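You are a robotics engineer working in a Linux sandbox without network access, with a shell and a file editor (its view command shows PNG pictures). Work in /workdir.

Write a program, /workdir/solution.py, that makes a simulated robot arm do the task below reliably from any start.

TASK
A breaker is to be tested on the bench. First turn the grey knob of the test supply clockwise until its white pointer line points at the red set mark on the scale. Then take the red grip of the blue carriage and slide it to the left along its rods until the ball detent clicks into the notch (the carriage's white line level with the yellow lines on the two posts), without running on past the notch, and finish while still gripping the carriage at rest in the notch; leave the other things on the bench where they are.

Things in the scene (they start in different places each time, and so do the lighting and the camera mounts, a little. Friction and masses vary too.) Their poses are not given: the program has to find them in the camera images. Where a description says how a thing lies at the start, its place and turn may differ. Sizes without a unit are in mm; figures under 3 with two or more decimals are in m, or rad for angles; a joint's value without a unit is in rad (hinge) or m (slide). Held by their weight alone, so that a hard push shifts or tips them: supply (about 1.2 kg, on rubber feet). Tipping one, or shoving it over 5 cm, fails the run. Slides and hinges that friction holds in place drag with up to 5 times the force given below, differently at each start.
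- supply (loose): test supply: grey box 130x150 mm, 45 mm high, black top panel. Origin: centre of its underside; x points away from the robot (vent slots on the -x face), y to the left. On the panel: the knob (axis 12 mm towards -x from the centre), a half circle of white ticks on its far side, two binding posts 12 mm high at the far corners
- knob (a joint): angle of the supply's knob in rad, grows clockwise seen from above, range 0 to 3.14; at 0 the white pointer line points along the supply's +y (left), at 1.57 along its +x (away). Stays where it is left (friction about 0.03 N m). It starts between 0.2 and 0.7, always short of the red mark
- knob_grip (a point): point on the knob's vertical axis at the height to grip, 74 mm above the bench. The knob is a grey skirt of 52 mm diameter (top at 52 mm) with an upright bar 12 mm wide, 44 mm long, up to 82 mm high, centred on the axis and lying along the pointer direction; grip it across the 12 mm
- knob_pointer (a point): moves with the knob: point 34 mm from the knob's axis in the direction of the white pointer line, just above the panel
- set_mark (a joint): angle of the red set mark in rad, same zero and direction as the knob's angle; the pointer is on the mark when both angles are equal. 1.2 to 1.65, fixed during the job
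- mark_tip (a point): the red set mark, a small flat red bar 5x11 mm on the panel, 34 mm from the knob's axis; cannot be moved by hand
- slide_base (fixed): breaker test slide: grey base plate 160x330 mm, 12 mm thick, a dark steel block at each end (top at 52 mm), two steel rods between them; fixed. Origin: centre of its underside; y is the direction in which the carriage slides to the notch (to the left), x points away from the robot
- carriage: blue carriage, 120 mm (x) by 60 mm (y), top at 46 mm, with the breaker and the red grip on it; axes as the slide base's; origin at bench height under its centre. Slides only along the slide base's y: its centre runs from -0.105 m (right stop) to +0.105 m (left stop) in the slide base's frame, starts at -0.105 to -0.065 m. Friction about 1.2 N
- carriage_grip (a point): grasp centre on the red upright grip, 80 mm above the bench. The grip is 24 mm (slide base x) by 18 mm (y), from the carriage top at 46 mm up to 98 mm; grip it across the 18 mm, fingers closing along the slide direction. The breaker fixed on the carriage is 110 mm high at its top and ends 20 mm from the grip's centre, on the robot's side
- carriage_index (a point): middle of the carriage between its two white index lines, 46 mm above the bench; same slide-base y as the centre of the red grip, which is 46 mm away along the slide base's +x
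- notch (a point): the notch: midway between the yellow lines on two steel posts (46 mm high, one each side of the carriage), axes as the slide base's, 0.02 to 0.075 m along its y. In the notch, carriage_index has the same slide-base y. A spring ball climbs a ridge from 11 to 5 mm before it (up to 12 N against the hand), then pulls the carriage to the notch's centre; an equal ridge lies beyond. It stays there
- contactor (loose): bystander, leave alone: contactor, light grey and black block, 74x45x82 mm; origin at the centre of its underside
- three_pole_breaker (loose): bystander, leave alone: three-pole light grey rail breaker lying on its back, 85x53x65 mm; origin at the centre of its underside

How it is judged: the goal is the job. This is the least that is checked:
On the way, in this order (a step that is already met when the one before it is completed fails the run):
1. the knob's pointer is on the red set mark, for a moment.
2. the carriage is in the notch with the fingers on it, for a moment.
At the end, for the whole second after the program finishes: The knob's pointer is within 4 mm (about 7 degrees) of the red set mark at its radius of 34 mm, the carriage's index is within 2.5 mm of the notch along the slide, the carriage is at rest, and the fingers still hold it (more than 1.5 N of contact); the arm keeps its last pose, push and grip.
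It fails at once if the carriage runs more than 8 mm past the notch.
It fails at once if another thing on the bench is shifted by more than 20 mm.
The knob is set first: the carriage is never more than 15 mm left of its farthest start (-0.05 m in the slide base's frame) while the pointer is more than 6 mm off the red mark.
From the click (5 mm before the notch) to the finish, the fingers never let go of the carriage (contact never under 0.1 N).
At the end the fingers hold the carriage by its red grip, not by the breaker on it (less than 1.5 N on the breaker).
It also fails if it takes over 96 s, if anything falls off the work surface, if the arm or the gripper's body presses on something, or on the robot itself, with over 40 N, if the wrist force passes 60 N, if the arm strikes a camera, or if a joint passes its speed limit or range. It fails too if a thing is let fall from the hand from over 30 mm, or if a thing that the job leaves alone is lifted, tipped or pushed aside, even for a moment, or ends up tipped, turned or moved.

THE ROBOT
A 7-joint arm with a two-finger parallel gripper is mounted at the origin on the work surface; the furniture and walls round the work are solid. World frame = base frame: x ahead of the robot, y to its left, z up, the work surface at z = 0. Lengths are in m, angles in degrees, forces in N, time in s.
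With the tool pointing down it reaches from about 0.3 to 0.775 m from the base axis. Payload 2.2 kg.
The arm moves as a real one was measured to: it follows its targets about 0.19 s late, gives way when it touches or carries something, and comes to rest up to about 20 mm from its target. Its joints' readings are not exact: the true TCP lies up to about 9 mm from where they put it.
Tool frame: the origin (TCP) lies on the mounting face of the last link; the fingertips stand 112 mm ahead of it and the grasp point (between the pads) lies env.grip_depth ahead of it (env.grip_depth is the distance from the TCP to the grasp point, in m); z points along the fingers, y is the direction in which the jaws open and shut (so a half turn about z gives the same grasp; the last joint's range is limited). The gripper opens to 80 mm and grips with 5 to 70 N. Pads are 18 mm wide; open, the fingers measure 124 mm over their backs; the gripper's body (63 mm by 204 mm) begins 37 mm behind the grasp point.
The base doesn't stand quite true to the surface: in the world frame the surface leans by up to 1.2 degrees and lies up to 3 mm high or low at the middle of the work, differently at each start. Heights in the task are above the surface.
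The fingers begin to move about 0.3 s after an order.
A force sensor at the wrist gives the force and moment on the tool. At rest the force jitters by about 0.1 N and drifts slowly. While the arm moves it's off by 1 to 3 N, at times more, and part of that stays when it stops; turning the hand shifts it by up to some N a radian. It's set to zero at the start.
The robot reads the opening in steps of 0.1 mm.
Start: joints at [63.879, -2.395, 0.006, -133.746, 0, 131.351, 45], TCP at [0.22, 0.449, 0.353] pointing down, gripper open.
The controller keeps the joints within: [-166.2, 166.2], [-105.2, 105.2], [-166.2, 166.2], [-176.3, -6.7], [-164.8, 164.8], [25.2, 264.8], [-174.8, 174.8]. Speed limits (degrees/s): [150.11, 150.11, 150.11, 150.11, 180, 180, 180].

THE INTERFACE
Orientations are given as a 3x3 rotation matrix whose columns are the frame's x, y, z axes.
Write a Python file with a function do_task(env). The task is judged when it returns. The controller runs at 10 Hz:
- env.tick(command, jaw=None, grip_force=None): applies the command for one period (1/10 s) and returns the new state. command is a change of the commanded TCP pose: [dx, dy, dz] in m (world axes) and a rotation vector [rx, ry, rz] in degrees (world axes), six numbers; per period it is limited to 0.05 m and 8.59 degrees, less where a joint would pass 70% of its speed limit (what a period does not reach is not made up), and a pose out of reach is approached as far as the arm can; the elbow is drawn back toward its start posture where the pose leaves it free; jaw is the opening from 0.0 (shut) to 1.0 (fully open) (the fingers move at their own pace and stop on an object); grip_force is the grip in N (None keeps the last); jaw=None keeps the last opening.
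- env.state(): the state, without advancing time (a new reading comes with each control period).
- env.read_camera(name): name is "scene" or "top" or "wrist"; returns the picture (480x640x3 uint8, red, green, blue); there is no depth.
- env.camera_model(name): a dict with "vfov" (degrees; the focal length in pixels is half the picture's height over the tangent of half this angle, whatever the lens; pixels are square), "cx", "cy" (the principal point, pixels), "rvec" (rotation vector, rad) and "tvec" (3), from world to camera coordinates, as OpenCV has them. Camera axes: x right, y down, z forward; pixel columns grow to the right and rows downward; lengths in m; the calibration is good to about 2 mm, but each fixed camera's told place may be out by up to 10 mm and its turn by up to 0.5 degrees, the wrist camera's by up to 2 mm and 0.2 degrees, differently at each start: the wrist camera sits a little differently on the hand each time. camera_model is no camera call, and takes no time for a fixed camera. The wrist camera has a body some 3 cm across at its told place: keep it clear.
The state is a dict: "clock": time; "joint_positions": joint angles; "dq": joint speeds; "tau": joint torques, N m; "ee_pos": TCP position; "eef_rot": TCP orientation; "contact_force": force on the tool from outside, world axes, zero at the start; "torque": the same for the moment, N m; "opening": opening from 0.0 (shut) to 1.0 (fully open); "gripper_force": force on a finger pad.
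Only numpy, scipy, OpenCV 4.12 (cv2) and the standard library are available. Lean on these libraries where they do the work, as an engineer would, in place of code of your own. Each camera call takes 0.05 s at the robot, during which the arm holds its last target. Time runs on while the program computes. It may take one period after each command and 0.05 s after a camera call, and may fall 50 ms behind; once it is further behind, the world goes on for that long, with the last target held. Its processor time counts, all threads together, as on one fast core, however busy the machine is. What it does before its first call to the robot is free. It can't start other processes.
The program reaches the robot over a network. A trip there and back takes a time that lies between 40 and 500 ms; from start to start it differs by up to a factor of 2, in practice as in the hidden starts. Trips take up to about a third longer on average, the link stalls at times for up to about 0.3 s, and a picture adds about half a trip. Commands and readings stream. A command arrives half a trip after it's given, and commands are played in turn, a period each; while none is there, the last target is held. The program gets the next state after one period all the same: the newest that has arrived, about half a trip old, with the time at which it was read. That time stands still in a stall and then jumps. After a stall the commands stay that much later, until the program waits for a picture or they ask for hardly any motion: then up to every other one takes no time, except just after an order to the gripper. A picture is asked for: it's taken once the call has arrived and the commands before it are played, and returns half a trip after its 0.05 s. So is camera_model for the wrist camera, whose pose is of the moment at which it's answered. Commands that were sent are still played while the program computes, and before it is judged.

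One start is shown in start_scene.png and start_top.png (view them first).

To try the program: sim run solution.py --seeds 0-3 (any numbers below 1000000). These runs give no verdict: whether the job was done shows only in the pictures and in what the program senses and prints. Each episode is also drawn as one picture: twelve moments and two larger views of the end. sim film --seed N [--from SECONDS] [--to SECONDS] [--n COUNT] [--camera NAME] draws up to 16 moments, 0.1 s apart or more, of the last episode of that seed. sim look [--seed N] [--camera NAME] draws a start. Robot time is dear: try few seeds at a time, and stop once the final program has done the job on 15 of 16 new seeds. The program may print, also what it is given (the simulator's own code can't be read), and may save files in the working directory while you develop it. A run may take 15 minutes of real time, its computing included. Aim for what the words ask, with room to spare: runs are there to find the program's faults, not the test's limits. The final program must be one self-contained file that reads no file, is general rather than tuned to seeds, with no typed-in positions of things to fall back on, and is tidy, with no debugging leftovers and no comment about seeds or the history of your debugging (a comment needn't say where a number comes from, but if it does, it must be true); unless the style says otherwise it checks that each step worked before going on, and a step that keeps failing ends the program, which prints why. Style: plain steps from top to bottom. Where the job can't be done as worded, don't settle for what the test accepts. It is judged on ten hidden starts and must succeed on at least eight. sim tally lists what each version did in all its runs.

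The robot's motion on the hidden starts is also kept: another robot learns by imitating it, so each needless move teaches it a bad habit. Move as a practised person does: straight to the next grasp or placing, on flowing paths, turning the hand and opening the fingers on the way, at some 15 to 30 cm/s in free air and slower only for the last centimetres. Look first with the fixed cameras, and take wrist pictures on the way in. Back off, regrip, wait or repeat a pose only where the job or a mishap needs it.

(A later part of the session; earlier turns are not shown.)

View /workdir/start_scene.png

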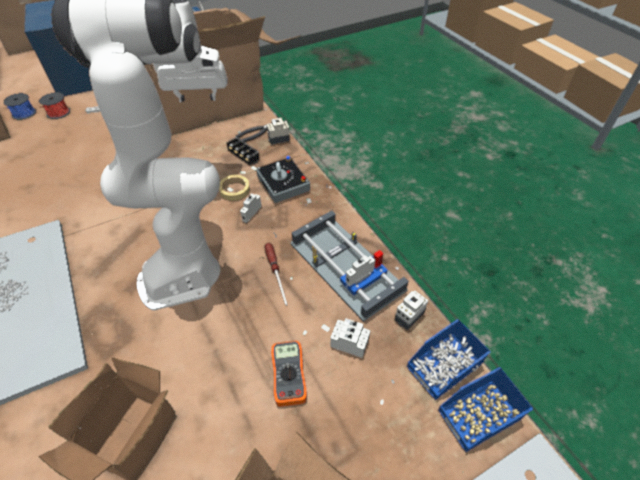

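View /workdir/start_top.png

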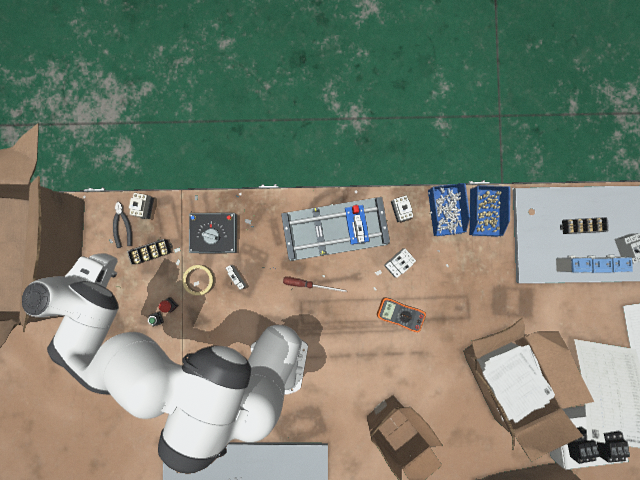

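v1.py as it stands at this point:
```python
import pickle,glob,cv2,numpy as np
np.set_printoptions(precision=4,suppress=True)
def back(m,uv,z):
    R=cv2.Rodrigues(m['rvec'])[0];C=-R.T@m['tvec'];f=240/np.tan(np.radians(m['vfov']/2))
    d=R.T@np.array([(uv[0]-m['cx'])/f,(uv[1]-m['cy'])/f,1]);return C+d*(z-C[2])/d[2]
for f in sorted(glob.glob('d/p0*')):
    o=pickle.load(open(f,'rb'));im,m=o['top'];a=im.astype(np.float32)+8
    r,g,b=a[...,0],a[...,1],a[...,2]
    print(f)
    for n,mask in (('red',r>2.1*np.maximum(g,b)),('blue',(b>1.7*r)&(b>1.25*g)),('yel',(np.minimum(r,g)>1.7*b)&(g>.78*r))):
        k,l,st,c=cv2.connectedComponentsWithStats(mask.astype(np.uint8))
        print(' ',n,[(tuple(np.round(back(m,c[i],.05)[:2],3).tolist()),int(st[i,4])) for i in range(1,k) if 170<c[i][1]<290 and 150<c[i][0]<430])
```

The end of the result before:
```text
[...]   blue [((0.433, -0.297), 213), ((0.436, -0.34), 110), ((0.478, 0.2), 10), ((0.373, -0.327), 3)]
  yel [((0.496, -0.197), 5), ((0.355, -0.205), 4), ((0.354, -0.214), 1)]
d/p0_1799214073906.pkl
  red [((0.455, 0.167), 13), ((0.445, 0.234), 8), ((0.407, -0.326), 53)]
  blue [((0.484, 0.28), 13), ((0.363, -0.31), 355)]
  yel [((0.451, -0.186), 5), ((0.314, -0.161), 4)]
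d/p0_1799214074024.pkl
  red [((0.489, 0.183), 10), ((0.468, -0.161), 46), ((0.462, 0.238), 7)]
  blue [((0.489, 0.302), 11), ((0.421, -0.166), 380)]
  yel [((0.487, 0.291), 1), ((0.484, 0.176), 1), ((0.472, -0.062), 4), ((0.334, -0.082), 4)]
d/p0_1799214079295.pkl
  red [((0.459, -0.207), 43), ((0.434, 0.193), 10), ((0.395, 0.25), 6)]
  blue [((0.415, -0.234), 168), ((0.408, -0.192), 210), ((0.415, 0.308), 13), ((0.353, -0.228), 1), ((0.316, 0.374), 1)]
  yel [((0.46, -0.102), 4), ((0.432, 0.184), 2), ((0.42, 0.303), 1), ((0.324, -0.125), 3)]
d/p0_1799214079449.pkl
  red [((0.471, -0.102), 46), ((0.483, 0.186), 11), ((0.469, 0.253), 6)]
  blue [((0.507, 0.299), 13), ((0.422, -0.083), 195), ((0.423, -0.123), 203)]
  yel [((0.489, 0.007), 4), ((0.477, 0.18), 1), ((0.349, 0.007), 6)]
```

```bash
cd /workdir; cat > probe1.py <<'E'
import numpy as np, cv2, pickle, time
from scipy.spatial.transform import Rotation as Ro
def back(m,uv,z):
    R=cv2.Rodrigues(m['rvec'])[0];C=-R.T@m['tvec'];f=240/np.tan(np.radians(m['vfov']/2))
    d=R.T@np.array([(uv[0]-m['cx'])/f,(uv[1]-m['cy'])/f,1]);return C+d*(z-C[2])/d[2]
def down(y): return np.array([[np.cos(y),np.sin(y),0],[np.sin(y),-np.cos(y),0],[0,0,-1.]])
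def do_task(env):
    log=[];pics=[]
    s=env.state();P=s['ee_pos'].copy();R=s['eef_rot'].copy()
    im=env.read_camera('top');m=env.camera_model('top');pics.append(('top',im,m,env.state()))
    a=im.astype(np.float32)+8;r,g,b=a[...,0],a[...,1],a[...,2]
    def blobs(mask,z):
        k,l,st,c=cv2.connectedComponentsWithStats(mask.astype(np.uint8))
        return [(back(m,c[i],z)[:2],st[i,4]) for i in range(1,k) if 170<c[i][1]<290 and 150<c[i][0]<430]
    red=r>2.1*np.maximum(g,b)
    rs=[p for p,n in blobs(red,.055) if n<20]; bs=[p for p,n in blobs((b>1.7*r)&(b>1.25*g),.055) if 5<n<20]
    pr,pb=min(((p,q) for p in rs for q in bs),key=lambda t:abs(np.linalg.norm(t[0]-t[1])-.119))
    ey=(pb-pr)/np.linalg.norm(pb-pr);ex=np.array([ey[1],-ey[0]]);K=(pb+pr)/2-.062*ex;yaw=np.arctan2(ex[1],ex[0])
    G=max(blobs(red,.09),key=lambda t:t[1])[0]
    def tick(p,Rn,jaw=None):
        nonlocal P,R
        s=env.tick(np.r_[p-P,Ro.from_matrix(Rn@R.T).as_rotvec(degrees=True)],jaw=jaw);P,R=p,Rn;log.append((P,R,s))
    def move(p,y,n,jaw=None,hold=8):
        p0,R0=P.copy(),R.copy();rv=Ro.from_matrix(down(y)@R0.T).as_rotvec()
        for i in range(1,n+1):
            t=i/n;t=t*t*(3-2*t);tick(p0+(np.array(p)-p0)*t,Ro.from_rotvec(rv*t).as_matrix()@R0,jaw)
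        for i in range(hold):tick(P,R)
        print('err',np.round((log[-1][2]['ee_pos']-P)*1000,1),np.round(Ro.from_matrix(log[-1][2]['eef_rot']@R.T).as_rotvec(degrees=True),2),np.round(log[-1][2]['contact_force'],1))
    def pic(n):
        im=env.read_camera('wrist');s=env.state();pics.append((n,im,env.camera_model('wrist'),s))
    move([*K,.27],yaw+1.1,18,.5);pic('k1')
    move([*K,.225],yaw+1.1,6);pic('k2')
    move([*K,.225],yaw+.1,10);pic('k3')
    move([G[0],G[1]+.12,.30],0,18);pic('s1')
    move([*G,.28],0,10);pic('s2')
    move([*G,.245],0,6);pic('s3')
    move([G[0],G[1]+.13,.245],0,12);pic('s4')
    pickle.dump((log,pics),open(f'd/p1_{int(time.time()*1000)}.pkl','wb'))
E
sim run probe1.py --seeds 0-1
cat > v2.py <<'E'
import pickle,glob,cv2,numpy as np
for j,f in enumerate(sorted(glob.glob('d/p1*'))):
    log,pics=pickle.load(open(f,'rb'))
    L=[p[1] for p in pics[1:]]+[pics[0][1]]*2
    cv2.imwrite(f'a{j}.png',np.vstack([np.hstack(L[i:i+3]) for i in range(0,9,3)])[...,::-1])
E
python3 v2.py
```

View /workdir/a0.png

View /workdir/a1.png

```text
seed 0: ran (19.36 s)
  peaks (forces smoothed over 0.04 s; joint_speed as a share of its limit): {'wrist_N': 0.9, 'joint_speed': 0.45}
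  printed:
    err [-5.7 -1.6  0.4] [-0.83  0.44 -0.3 ] [-0.2 -0.1 -0. ]
    err [-3.6 -0.6 -2. ] [-1.    0.57 -0.43] [-0.   0.2  0.2]
    err [-2.6 -2.  -1.5] [-0.82  0.57  1.39] [ 1.7 -1.4 -0.2]
    err [-0.4  1.5 -7. ] [ 0.02 -0.75 -0.78] [ 2.1 -1.8 -0.3]
    err [-4.8  2.4 -0.5] [-0.51  0.36 -0.29] [ 2.1 -1.8  0.1]
    err [-3.2  1.6 -1.4] [-0.32  1.11 -0.45] [ 2.1 -2.  -0.1]
    err [ 5.4 -3.5 -4.9] [0.63 1.24 0.72] [ 2.  -1.9 -0.2]
seed 1: ran (19.42 s)
  peaks (forces smoothed over 0.04 s; joint_speed as a share of its limit): {'wrist_N': 1.27, 'joint_speed': 0.45}
  printed:
    err [-5.3 -1.6 -0. ] [-0.92  0.42 -0.27] [-0.5  0.2 -0.1]
    err [-3.2 -0.4 -1.8] [-1.04  0.52 -0.4 ] [-0.3  0.   0.1]
    err [-2.2 -1.9 -1.6] [-0.89  0.56  1.43] [-2. -0. -0.]
    err [-4.3  3.4 -1.5] [-0.79 -0.83 -0.43] [-1.5 -0.1  0.3]
    err [-3.1  3.2 -2.3] [-0.87 -0.29 -0.32] [-1.8  0.2  0. ]
    err [-3.2  2.7 -1.1] [ 0.2   1.   -0.35] [-1.7 -0.4  0.2]
    err [ 3.9 -4.6 -4.3] [1.06 0.91 0.72] [-1.8 -0.1 -0.3]
seed 0 drawn, picture: /workdir/pics/film_8_0.png
seed 1 drawn, picture: /workdir/pics/film_8_1.png
2 run
```

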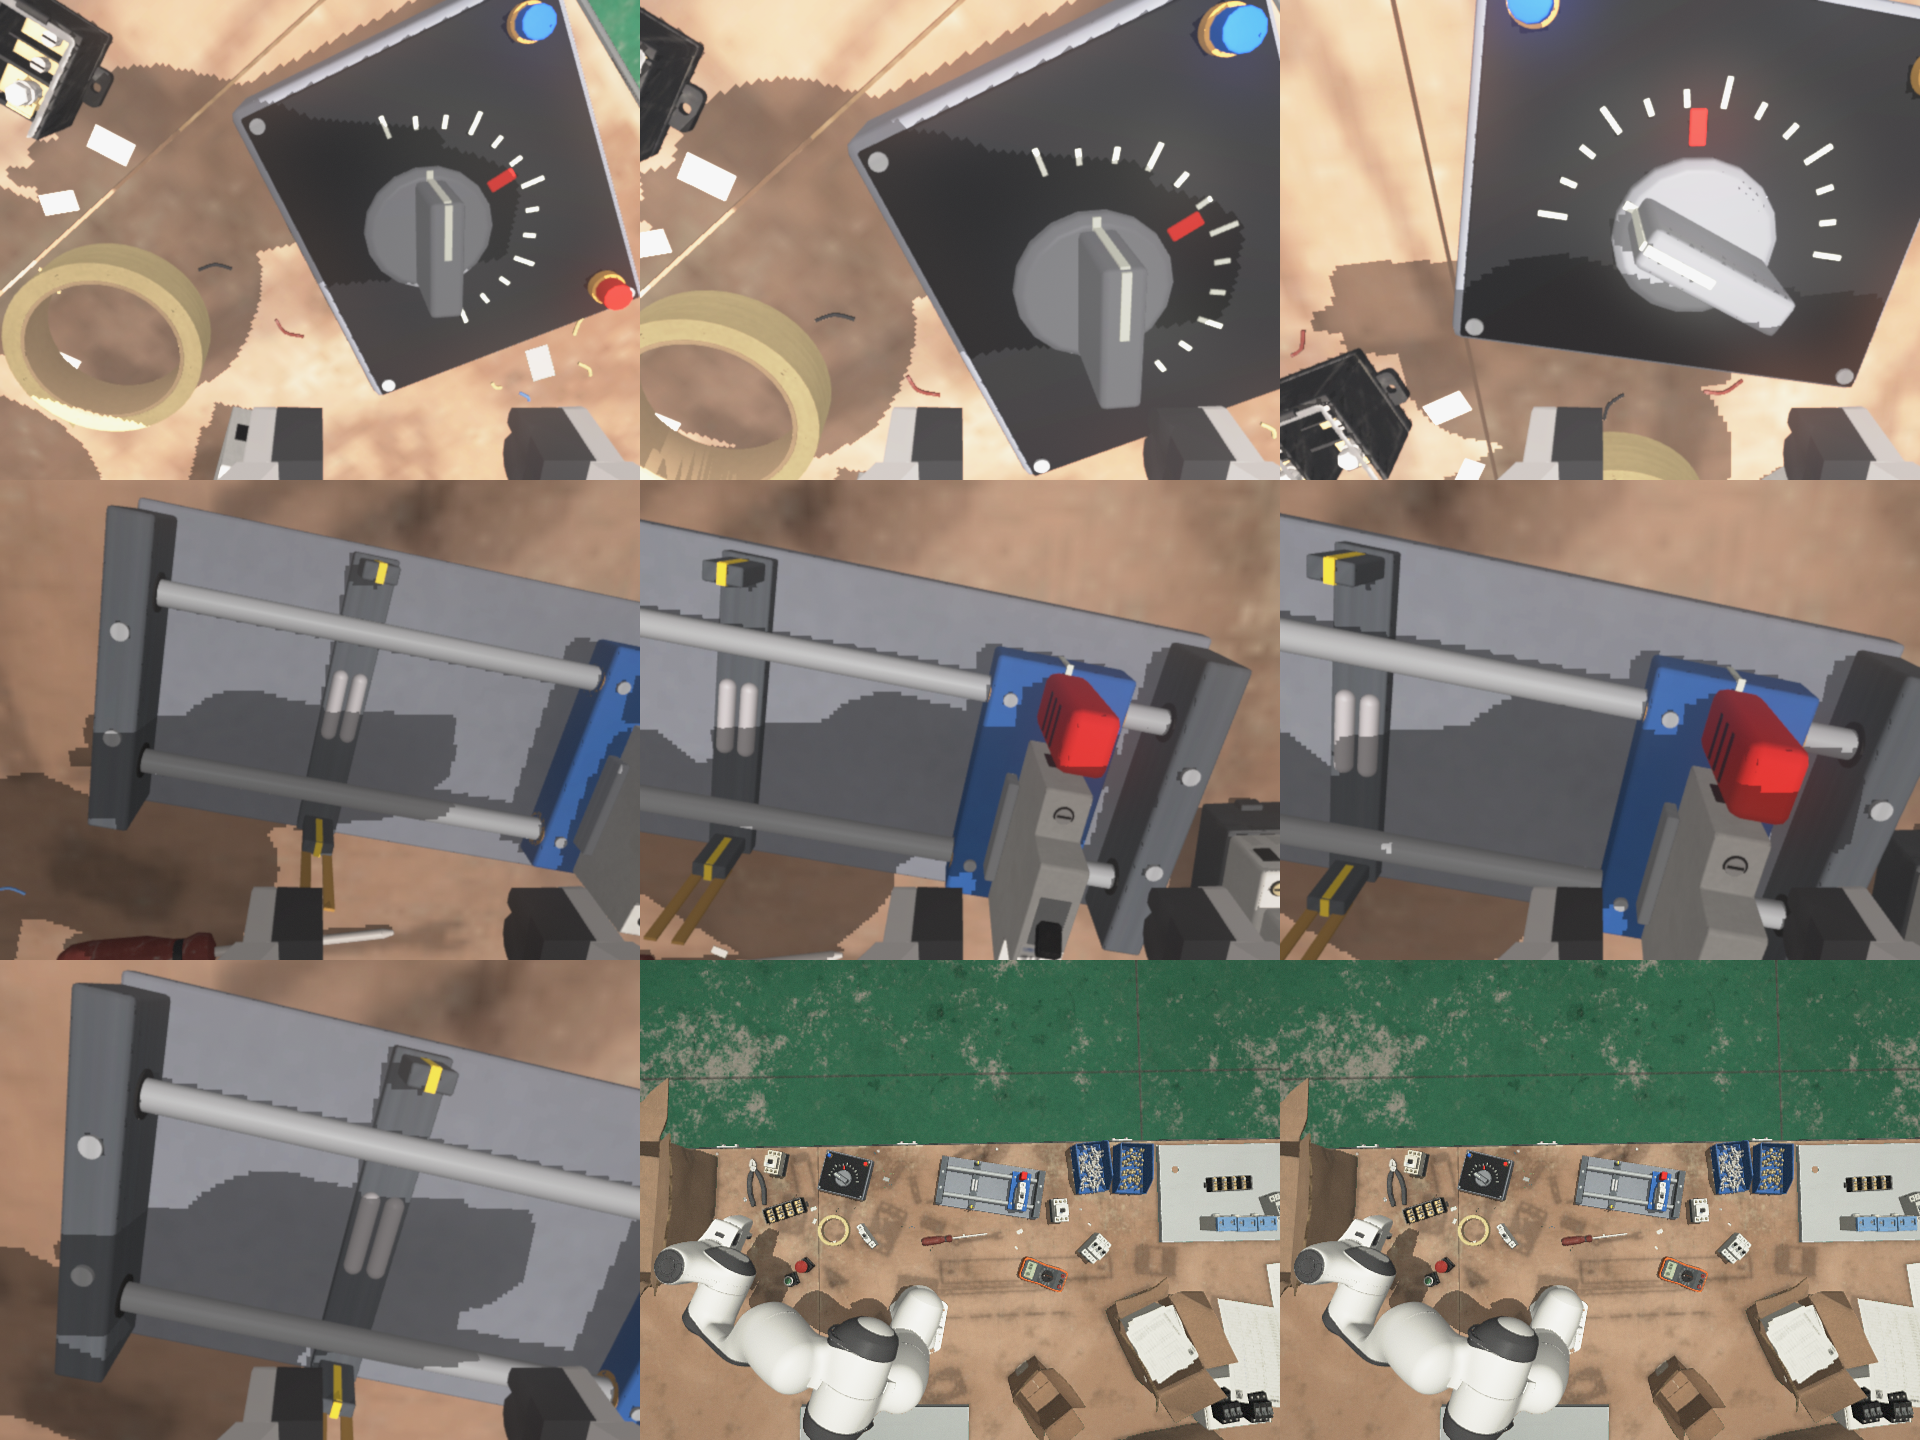

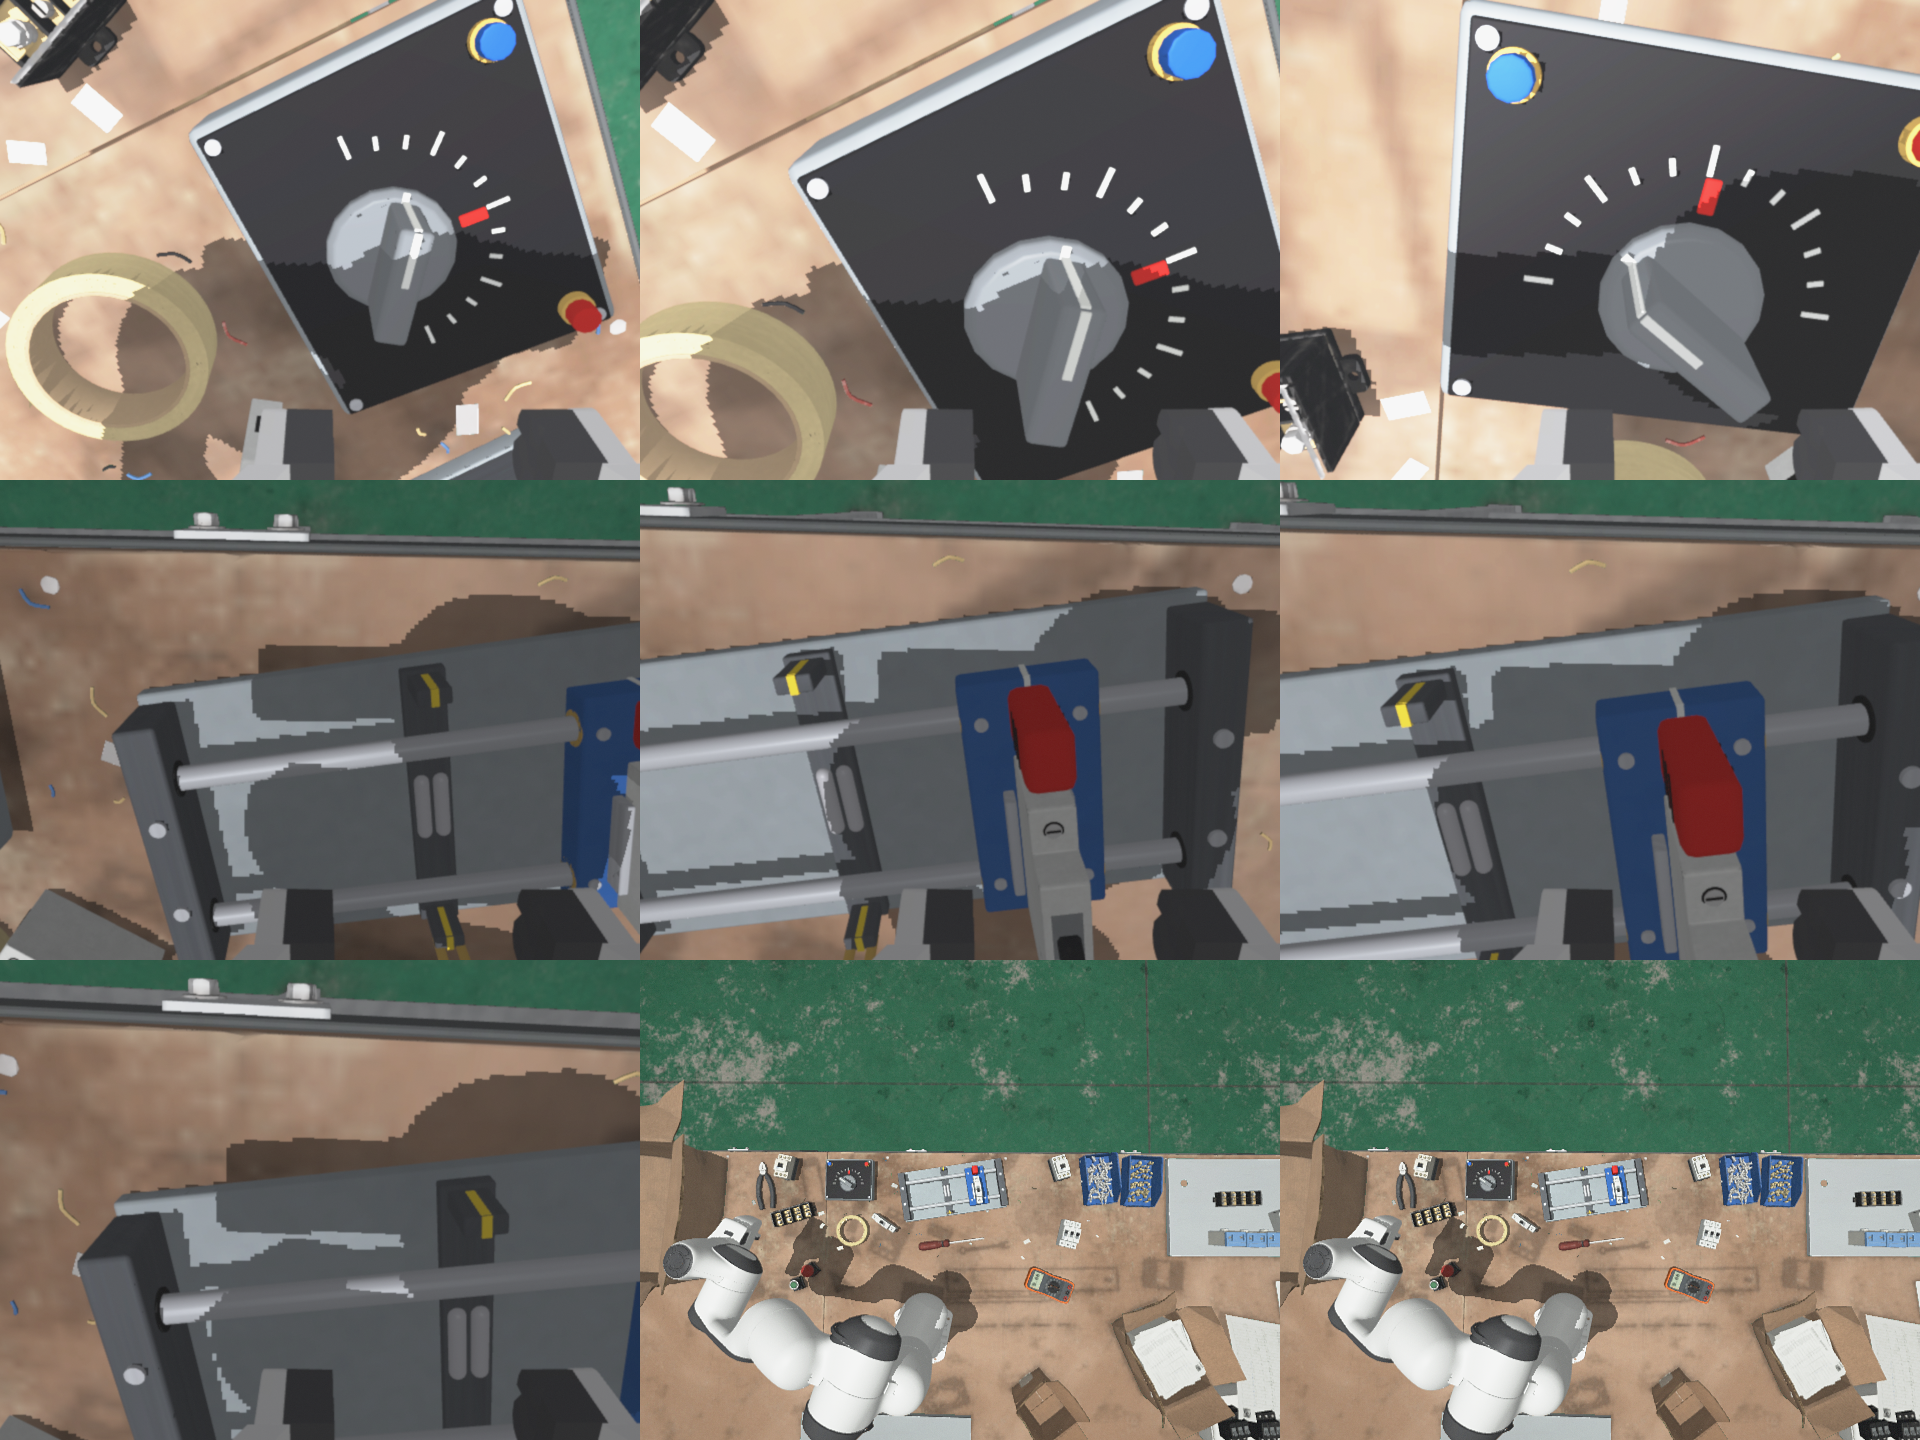

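```bash
cd /workdir; cat > v3.py <<'E'
import pickle,glob,cv2,numpy as np
from scipy.optimize import least_squares
from v1 import back
np.set_printoptions(precision=2,suppress=True,linewidth=160)
Z=[]
for j,f in enumerate(sorted(glob.glob('d/p1*'))):
    log,pics=pickle.load(open(f,'rb'))
    for n,im,m,s in pics[1:4]:
        g=np.log(im.min(2).astype(np.float32)+10)
        th=cv2.morphologyEx(g,cv2.MORPH_TOPHAT,np.ones((15,15),np.uint8))
        k,l,st,c=cv2.connectedComponentsWithStats((th>.7).astype(np.uint8))
        a=im.astype(np.float32)+8;red=a[...,0]>1.7*a[...,1:].max(2)
        k2,l2,st2,c2=cv2.connectedComponentsWithStats(red.astype(np.uint8))
        i=min([i for i in range(1,k2) if st2[i,4]>100],key=lambda i:np.hypot(*(c2[i]-[450,180])));M=back(m,c2[i],.0455)[:2]
        P=np.array([back(m,c[i],.0455)[:2] for i in range(1,k) if 25<st[i,4]<400]);P=P[np.linalg.norm(P-M,axis=1)<.065]
        K0=s['ee_pos'][:2]
        r=least_squares(lambda x:np.linalg.norm(P-x[:2],axis=1)-x[2],[*K0,.046],loss='cauchy',f_scale=.002).x
        d=P-r[:2];an=np.degrees(np.arctan2(d[:,1],d[:,0]));o=np.argsort(an)
        print(n,r*1000,np.linalg.norm(M-r[:2])*1000);print(an[o]);print(np.linalg.norm(d,axis=1)[o]*1000)
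    for n,im,m,s in pics[5:7]:
        Z.append(cv2.resize(im[40:480,0:560],None,fx=1.75,fy=1.75,interpolation=cv2.INTER_CUBIC))
    if j==0:
        for i,(P,R,s) in enumerate(log[:40]): print(i,round(s['clock'],3),P*1000,(s['ee_pos']-P)*1000,s['opening'])
        print([(p[0],p[3]['clock']) for p in pics])
cv2.imwrite('a.png',np.vstack([np.hstack(Z[:2]),np.hstack(Z[2:])])[...,::-1])
E
sed -i 's/^for f in sorted/for f in [] and sorted/' v1.py; python3 v3.py
```

View /workdir/a.png

```text
k1 [421.2  221.84  44.71] 36.24985218659934
[-104.46  -89.45  -74.65  -59.99  -45.37  -30.79  -16.29   -1.84   12.59   27.08   41.54   56.19   71.09]
[46.65 43.31 43.66 46.02 44.26 44.35 46.47 44.5  44.47 46.28 43.94 43.64 45.36]
k2 [422.07 222.66  43.7 ] 34.91146514462769
[-91.06 -76.22 -61.36 -46.47 -31.6  -16.76  -1.92  12.82  17.06  27.62  27.69  42.57  57.52  72.54]
[43.43 43.42 45.55 43.21 43.22 45.16 43.25 43.05 87.14 89.38 45.21 42.93 42.82 44.62]
k3 [422.34 222.12  44.05] 35.31321743073168
[-105.58  -90.5   -75.59  -60.74  -45.9   -35.28  -31.25  -16.56   -1.95   12.69   27.39   42.09   56.88   71.87]
[44.95 43.05 43.24 45.39 43.58 77.86 43.71 45.78 43.69 43.67 45.58 43.36 43.09 44.76]
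0 0.367 [221.84 447.24 351.58] [-1.68  1.89  0.74] 1.0
1 0.467 [226.62 441.88 349.49] [-6.45  7.24  2.82] 1.0
2 0.567 [234.12 433.48 346.22] [-13.95  15.64   6.1 ] 1.0
3 0.667 [243.93 422.48 341.93] [-23.77  26.64  10.39] 1.0
4 0.767 [255.69 409.3  336.79] [-35.    39.24  15.11] 1.0
5 0.867 [269.   394.38 330.97] [-45.17  51.06  18.98] 0.9503105590062111
6 0.967 [283.47 378.17 324.65] [-52.7   60.83  21.63] 0.8354037267080746
7 1.075 [298.71 361.08 317.99] [-56.17  67.52  22.85] 0.7018633540372671
8 1.167 [314.34 343.56 311.16] [-59.41  73.67  24.07] 0.5885093167701864
9 1.267 [329.97 326.04 304.33] [-60.15  76.56  24.23] 0.5124223602484472
10 1.375 [345.22 308.95 297.66] [-58.55  75.8   23.6 ] 0.5015527950310559
11 1.467 [359.69 292.73 291.34] [-58.69  75.74  24.08] 0.5
12 1.567 [372.99 277.82 285.53] [-56.63  72.03  24.08] 0.5
13 1.675 [384.75 264.64 280.39] [-52.44  64.63  23.79] 0.5
14 1.775 [394.57 253.64 276.1 ] [-48.21  57.16  23.43] 0.5
15 1.867 [402.06 245.24 272.82] [-43.37  49.75  22.19] 0.5
16 1.958 [406.84 239.88 270.73] [-36.56  40.77  19.51] 0.5
17 2.067 [408.52 238.   270.  ] [-26.18  27.75  14.45] 0.5
18 2.167 [408.52 238.   270.  ] [-17.42  16.08   9.23] 0.5
19 2.267 [408.52 238.   270.  ] [-11.07   7.03   4.83] 0.5
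20 2.367 [408.52 238.   270.  ] [-7.08  1.03  1.78] 0.5
21 2.475 [408.52 238.   270.  ] [-5.06 -2.18  0.18] 0.5
22 2.575 [408.52 238.   270.  ] [-4.65 -2.84 -0.03] 0.5
23 2.667 [408.52 238.   270.  ] [-4.86 -2.41 -0.01] 0.5
24 2.767 [408.52 238.   270.  ] [-5.17 -1.84 -0.02] 0.5
25 2.875 [408.52 238.   270.  ] [-5.32 -1.58 -0.05] 0.5
26 3.558 [408.52 238.   266.67] [-5.11 -1.88  3.25] 0.5
27 3.658 [408.52 238.   258.33] [-5.12 -1.86 11.58] 0.5
28 3.758 [408.52 238.   247.5 ] [-5.13 -1.86 22.41] 0.5
29 3.858 [408.52 238.   236.67] [-5.06 -1.75 33.16] 0.5
30 3.958 [408.52 238.   228.33] [-4.69 -1.43 39.93] 0.5
31 4.058 [408.52 238.   225.  ] [-4.02 -0.87 38.24] 0.5
32 4.158 [408.52 238.   225.  ] [-3.3  -0.31 29.41] 0.5
33 4.267 [408.52 238.   225.  ] [-2.86  0.06 17.43] 0.5
34 4.358 [408.52 238.   225.  ] [-2.9   0.05  7.96] 0.5
35 4.458 [408.52 238.   225.  ] [-3.18 -0.13  0.97] 0.5
36 4.558 [408.52 238.   225.  ] [-3.33 -0.29 -1.68] 0.5
37 4.658 [408.52 238.   225.  ] [-3.27 -0.34 -1.78] 0.5
38 4.758 [408.52 238.   225.  ] [-3.21 -0.4  -1.79] 0.5
39 4.858 [408.52 238.   225.  ] [-3.18 -0.44 -1.82] 0.5
[('top', 0.275), ('k1', 3.25), ('k2', 5.2417), ('k3', 7.6333), ('s1', 10.825), ('s2', 13.2083), ('s3', 15.2083), ('s4', 17.8083)]
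k1 [424.53 228.54  45.67] 36.658528068211666
[-90.89 -75.89 -60.95 -46.12 -31.39 -26.14 -16.72  -2.11  12.65  27.37  42.25  57.12  72.11  87.22]
[46.43 44.76 44.86 47.14 45.2  84.49 45.4  47.52 45.32 45.25 47.17 44.82 44.71 46.56]
k2 [424.04 227.87  46.09] 36.98054073485977
[-90.98 -75.93 -61.   -46.15 -31.39 -16.65  -6.47  -2.05  12.66  27.43  42.38  57.29  72.3   87.43]
[46.92 45.02 45.34 47.53 45.66 45.76 77.58 47.94 45.75 45.62 47.6  45.26 45.09 46.98]
k3 [419.55 229.76  46.21] 36.95862201607717
[-90.47 -75.47 -60.67 -46.01 -45.31 -31.36 -16.65  -1.97  12.78  27.59  42.52  57.43  72.39  87.33]
[46.89 45.16 45.46 47.84 84.42 45.81 45.97 48.07 45.77 45.73 47.67 45.41 45.23 47.17]
```

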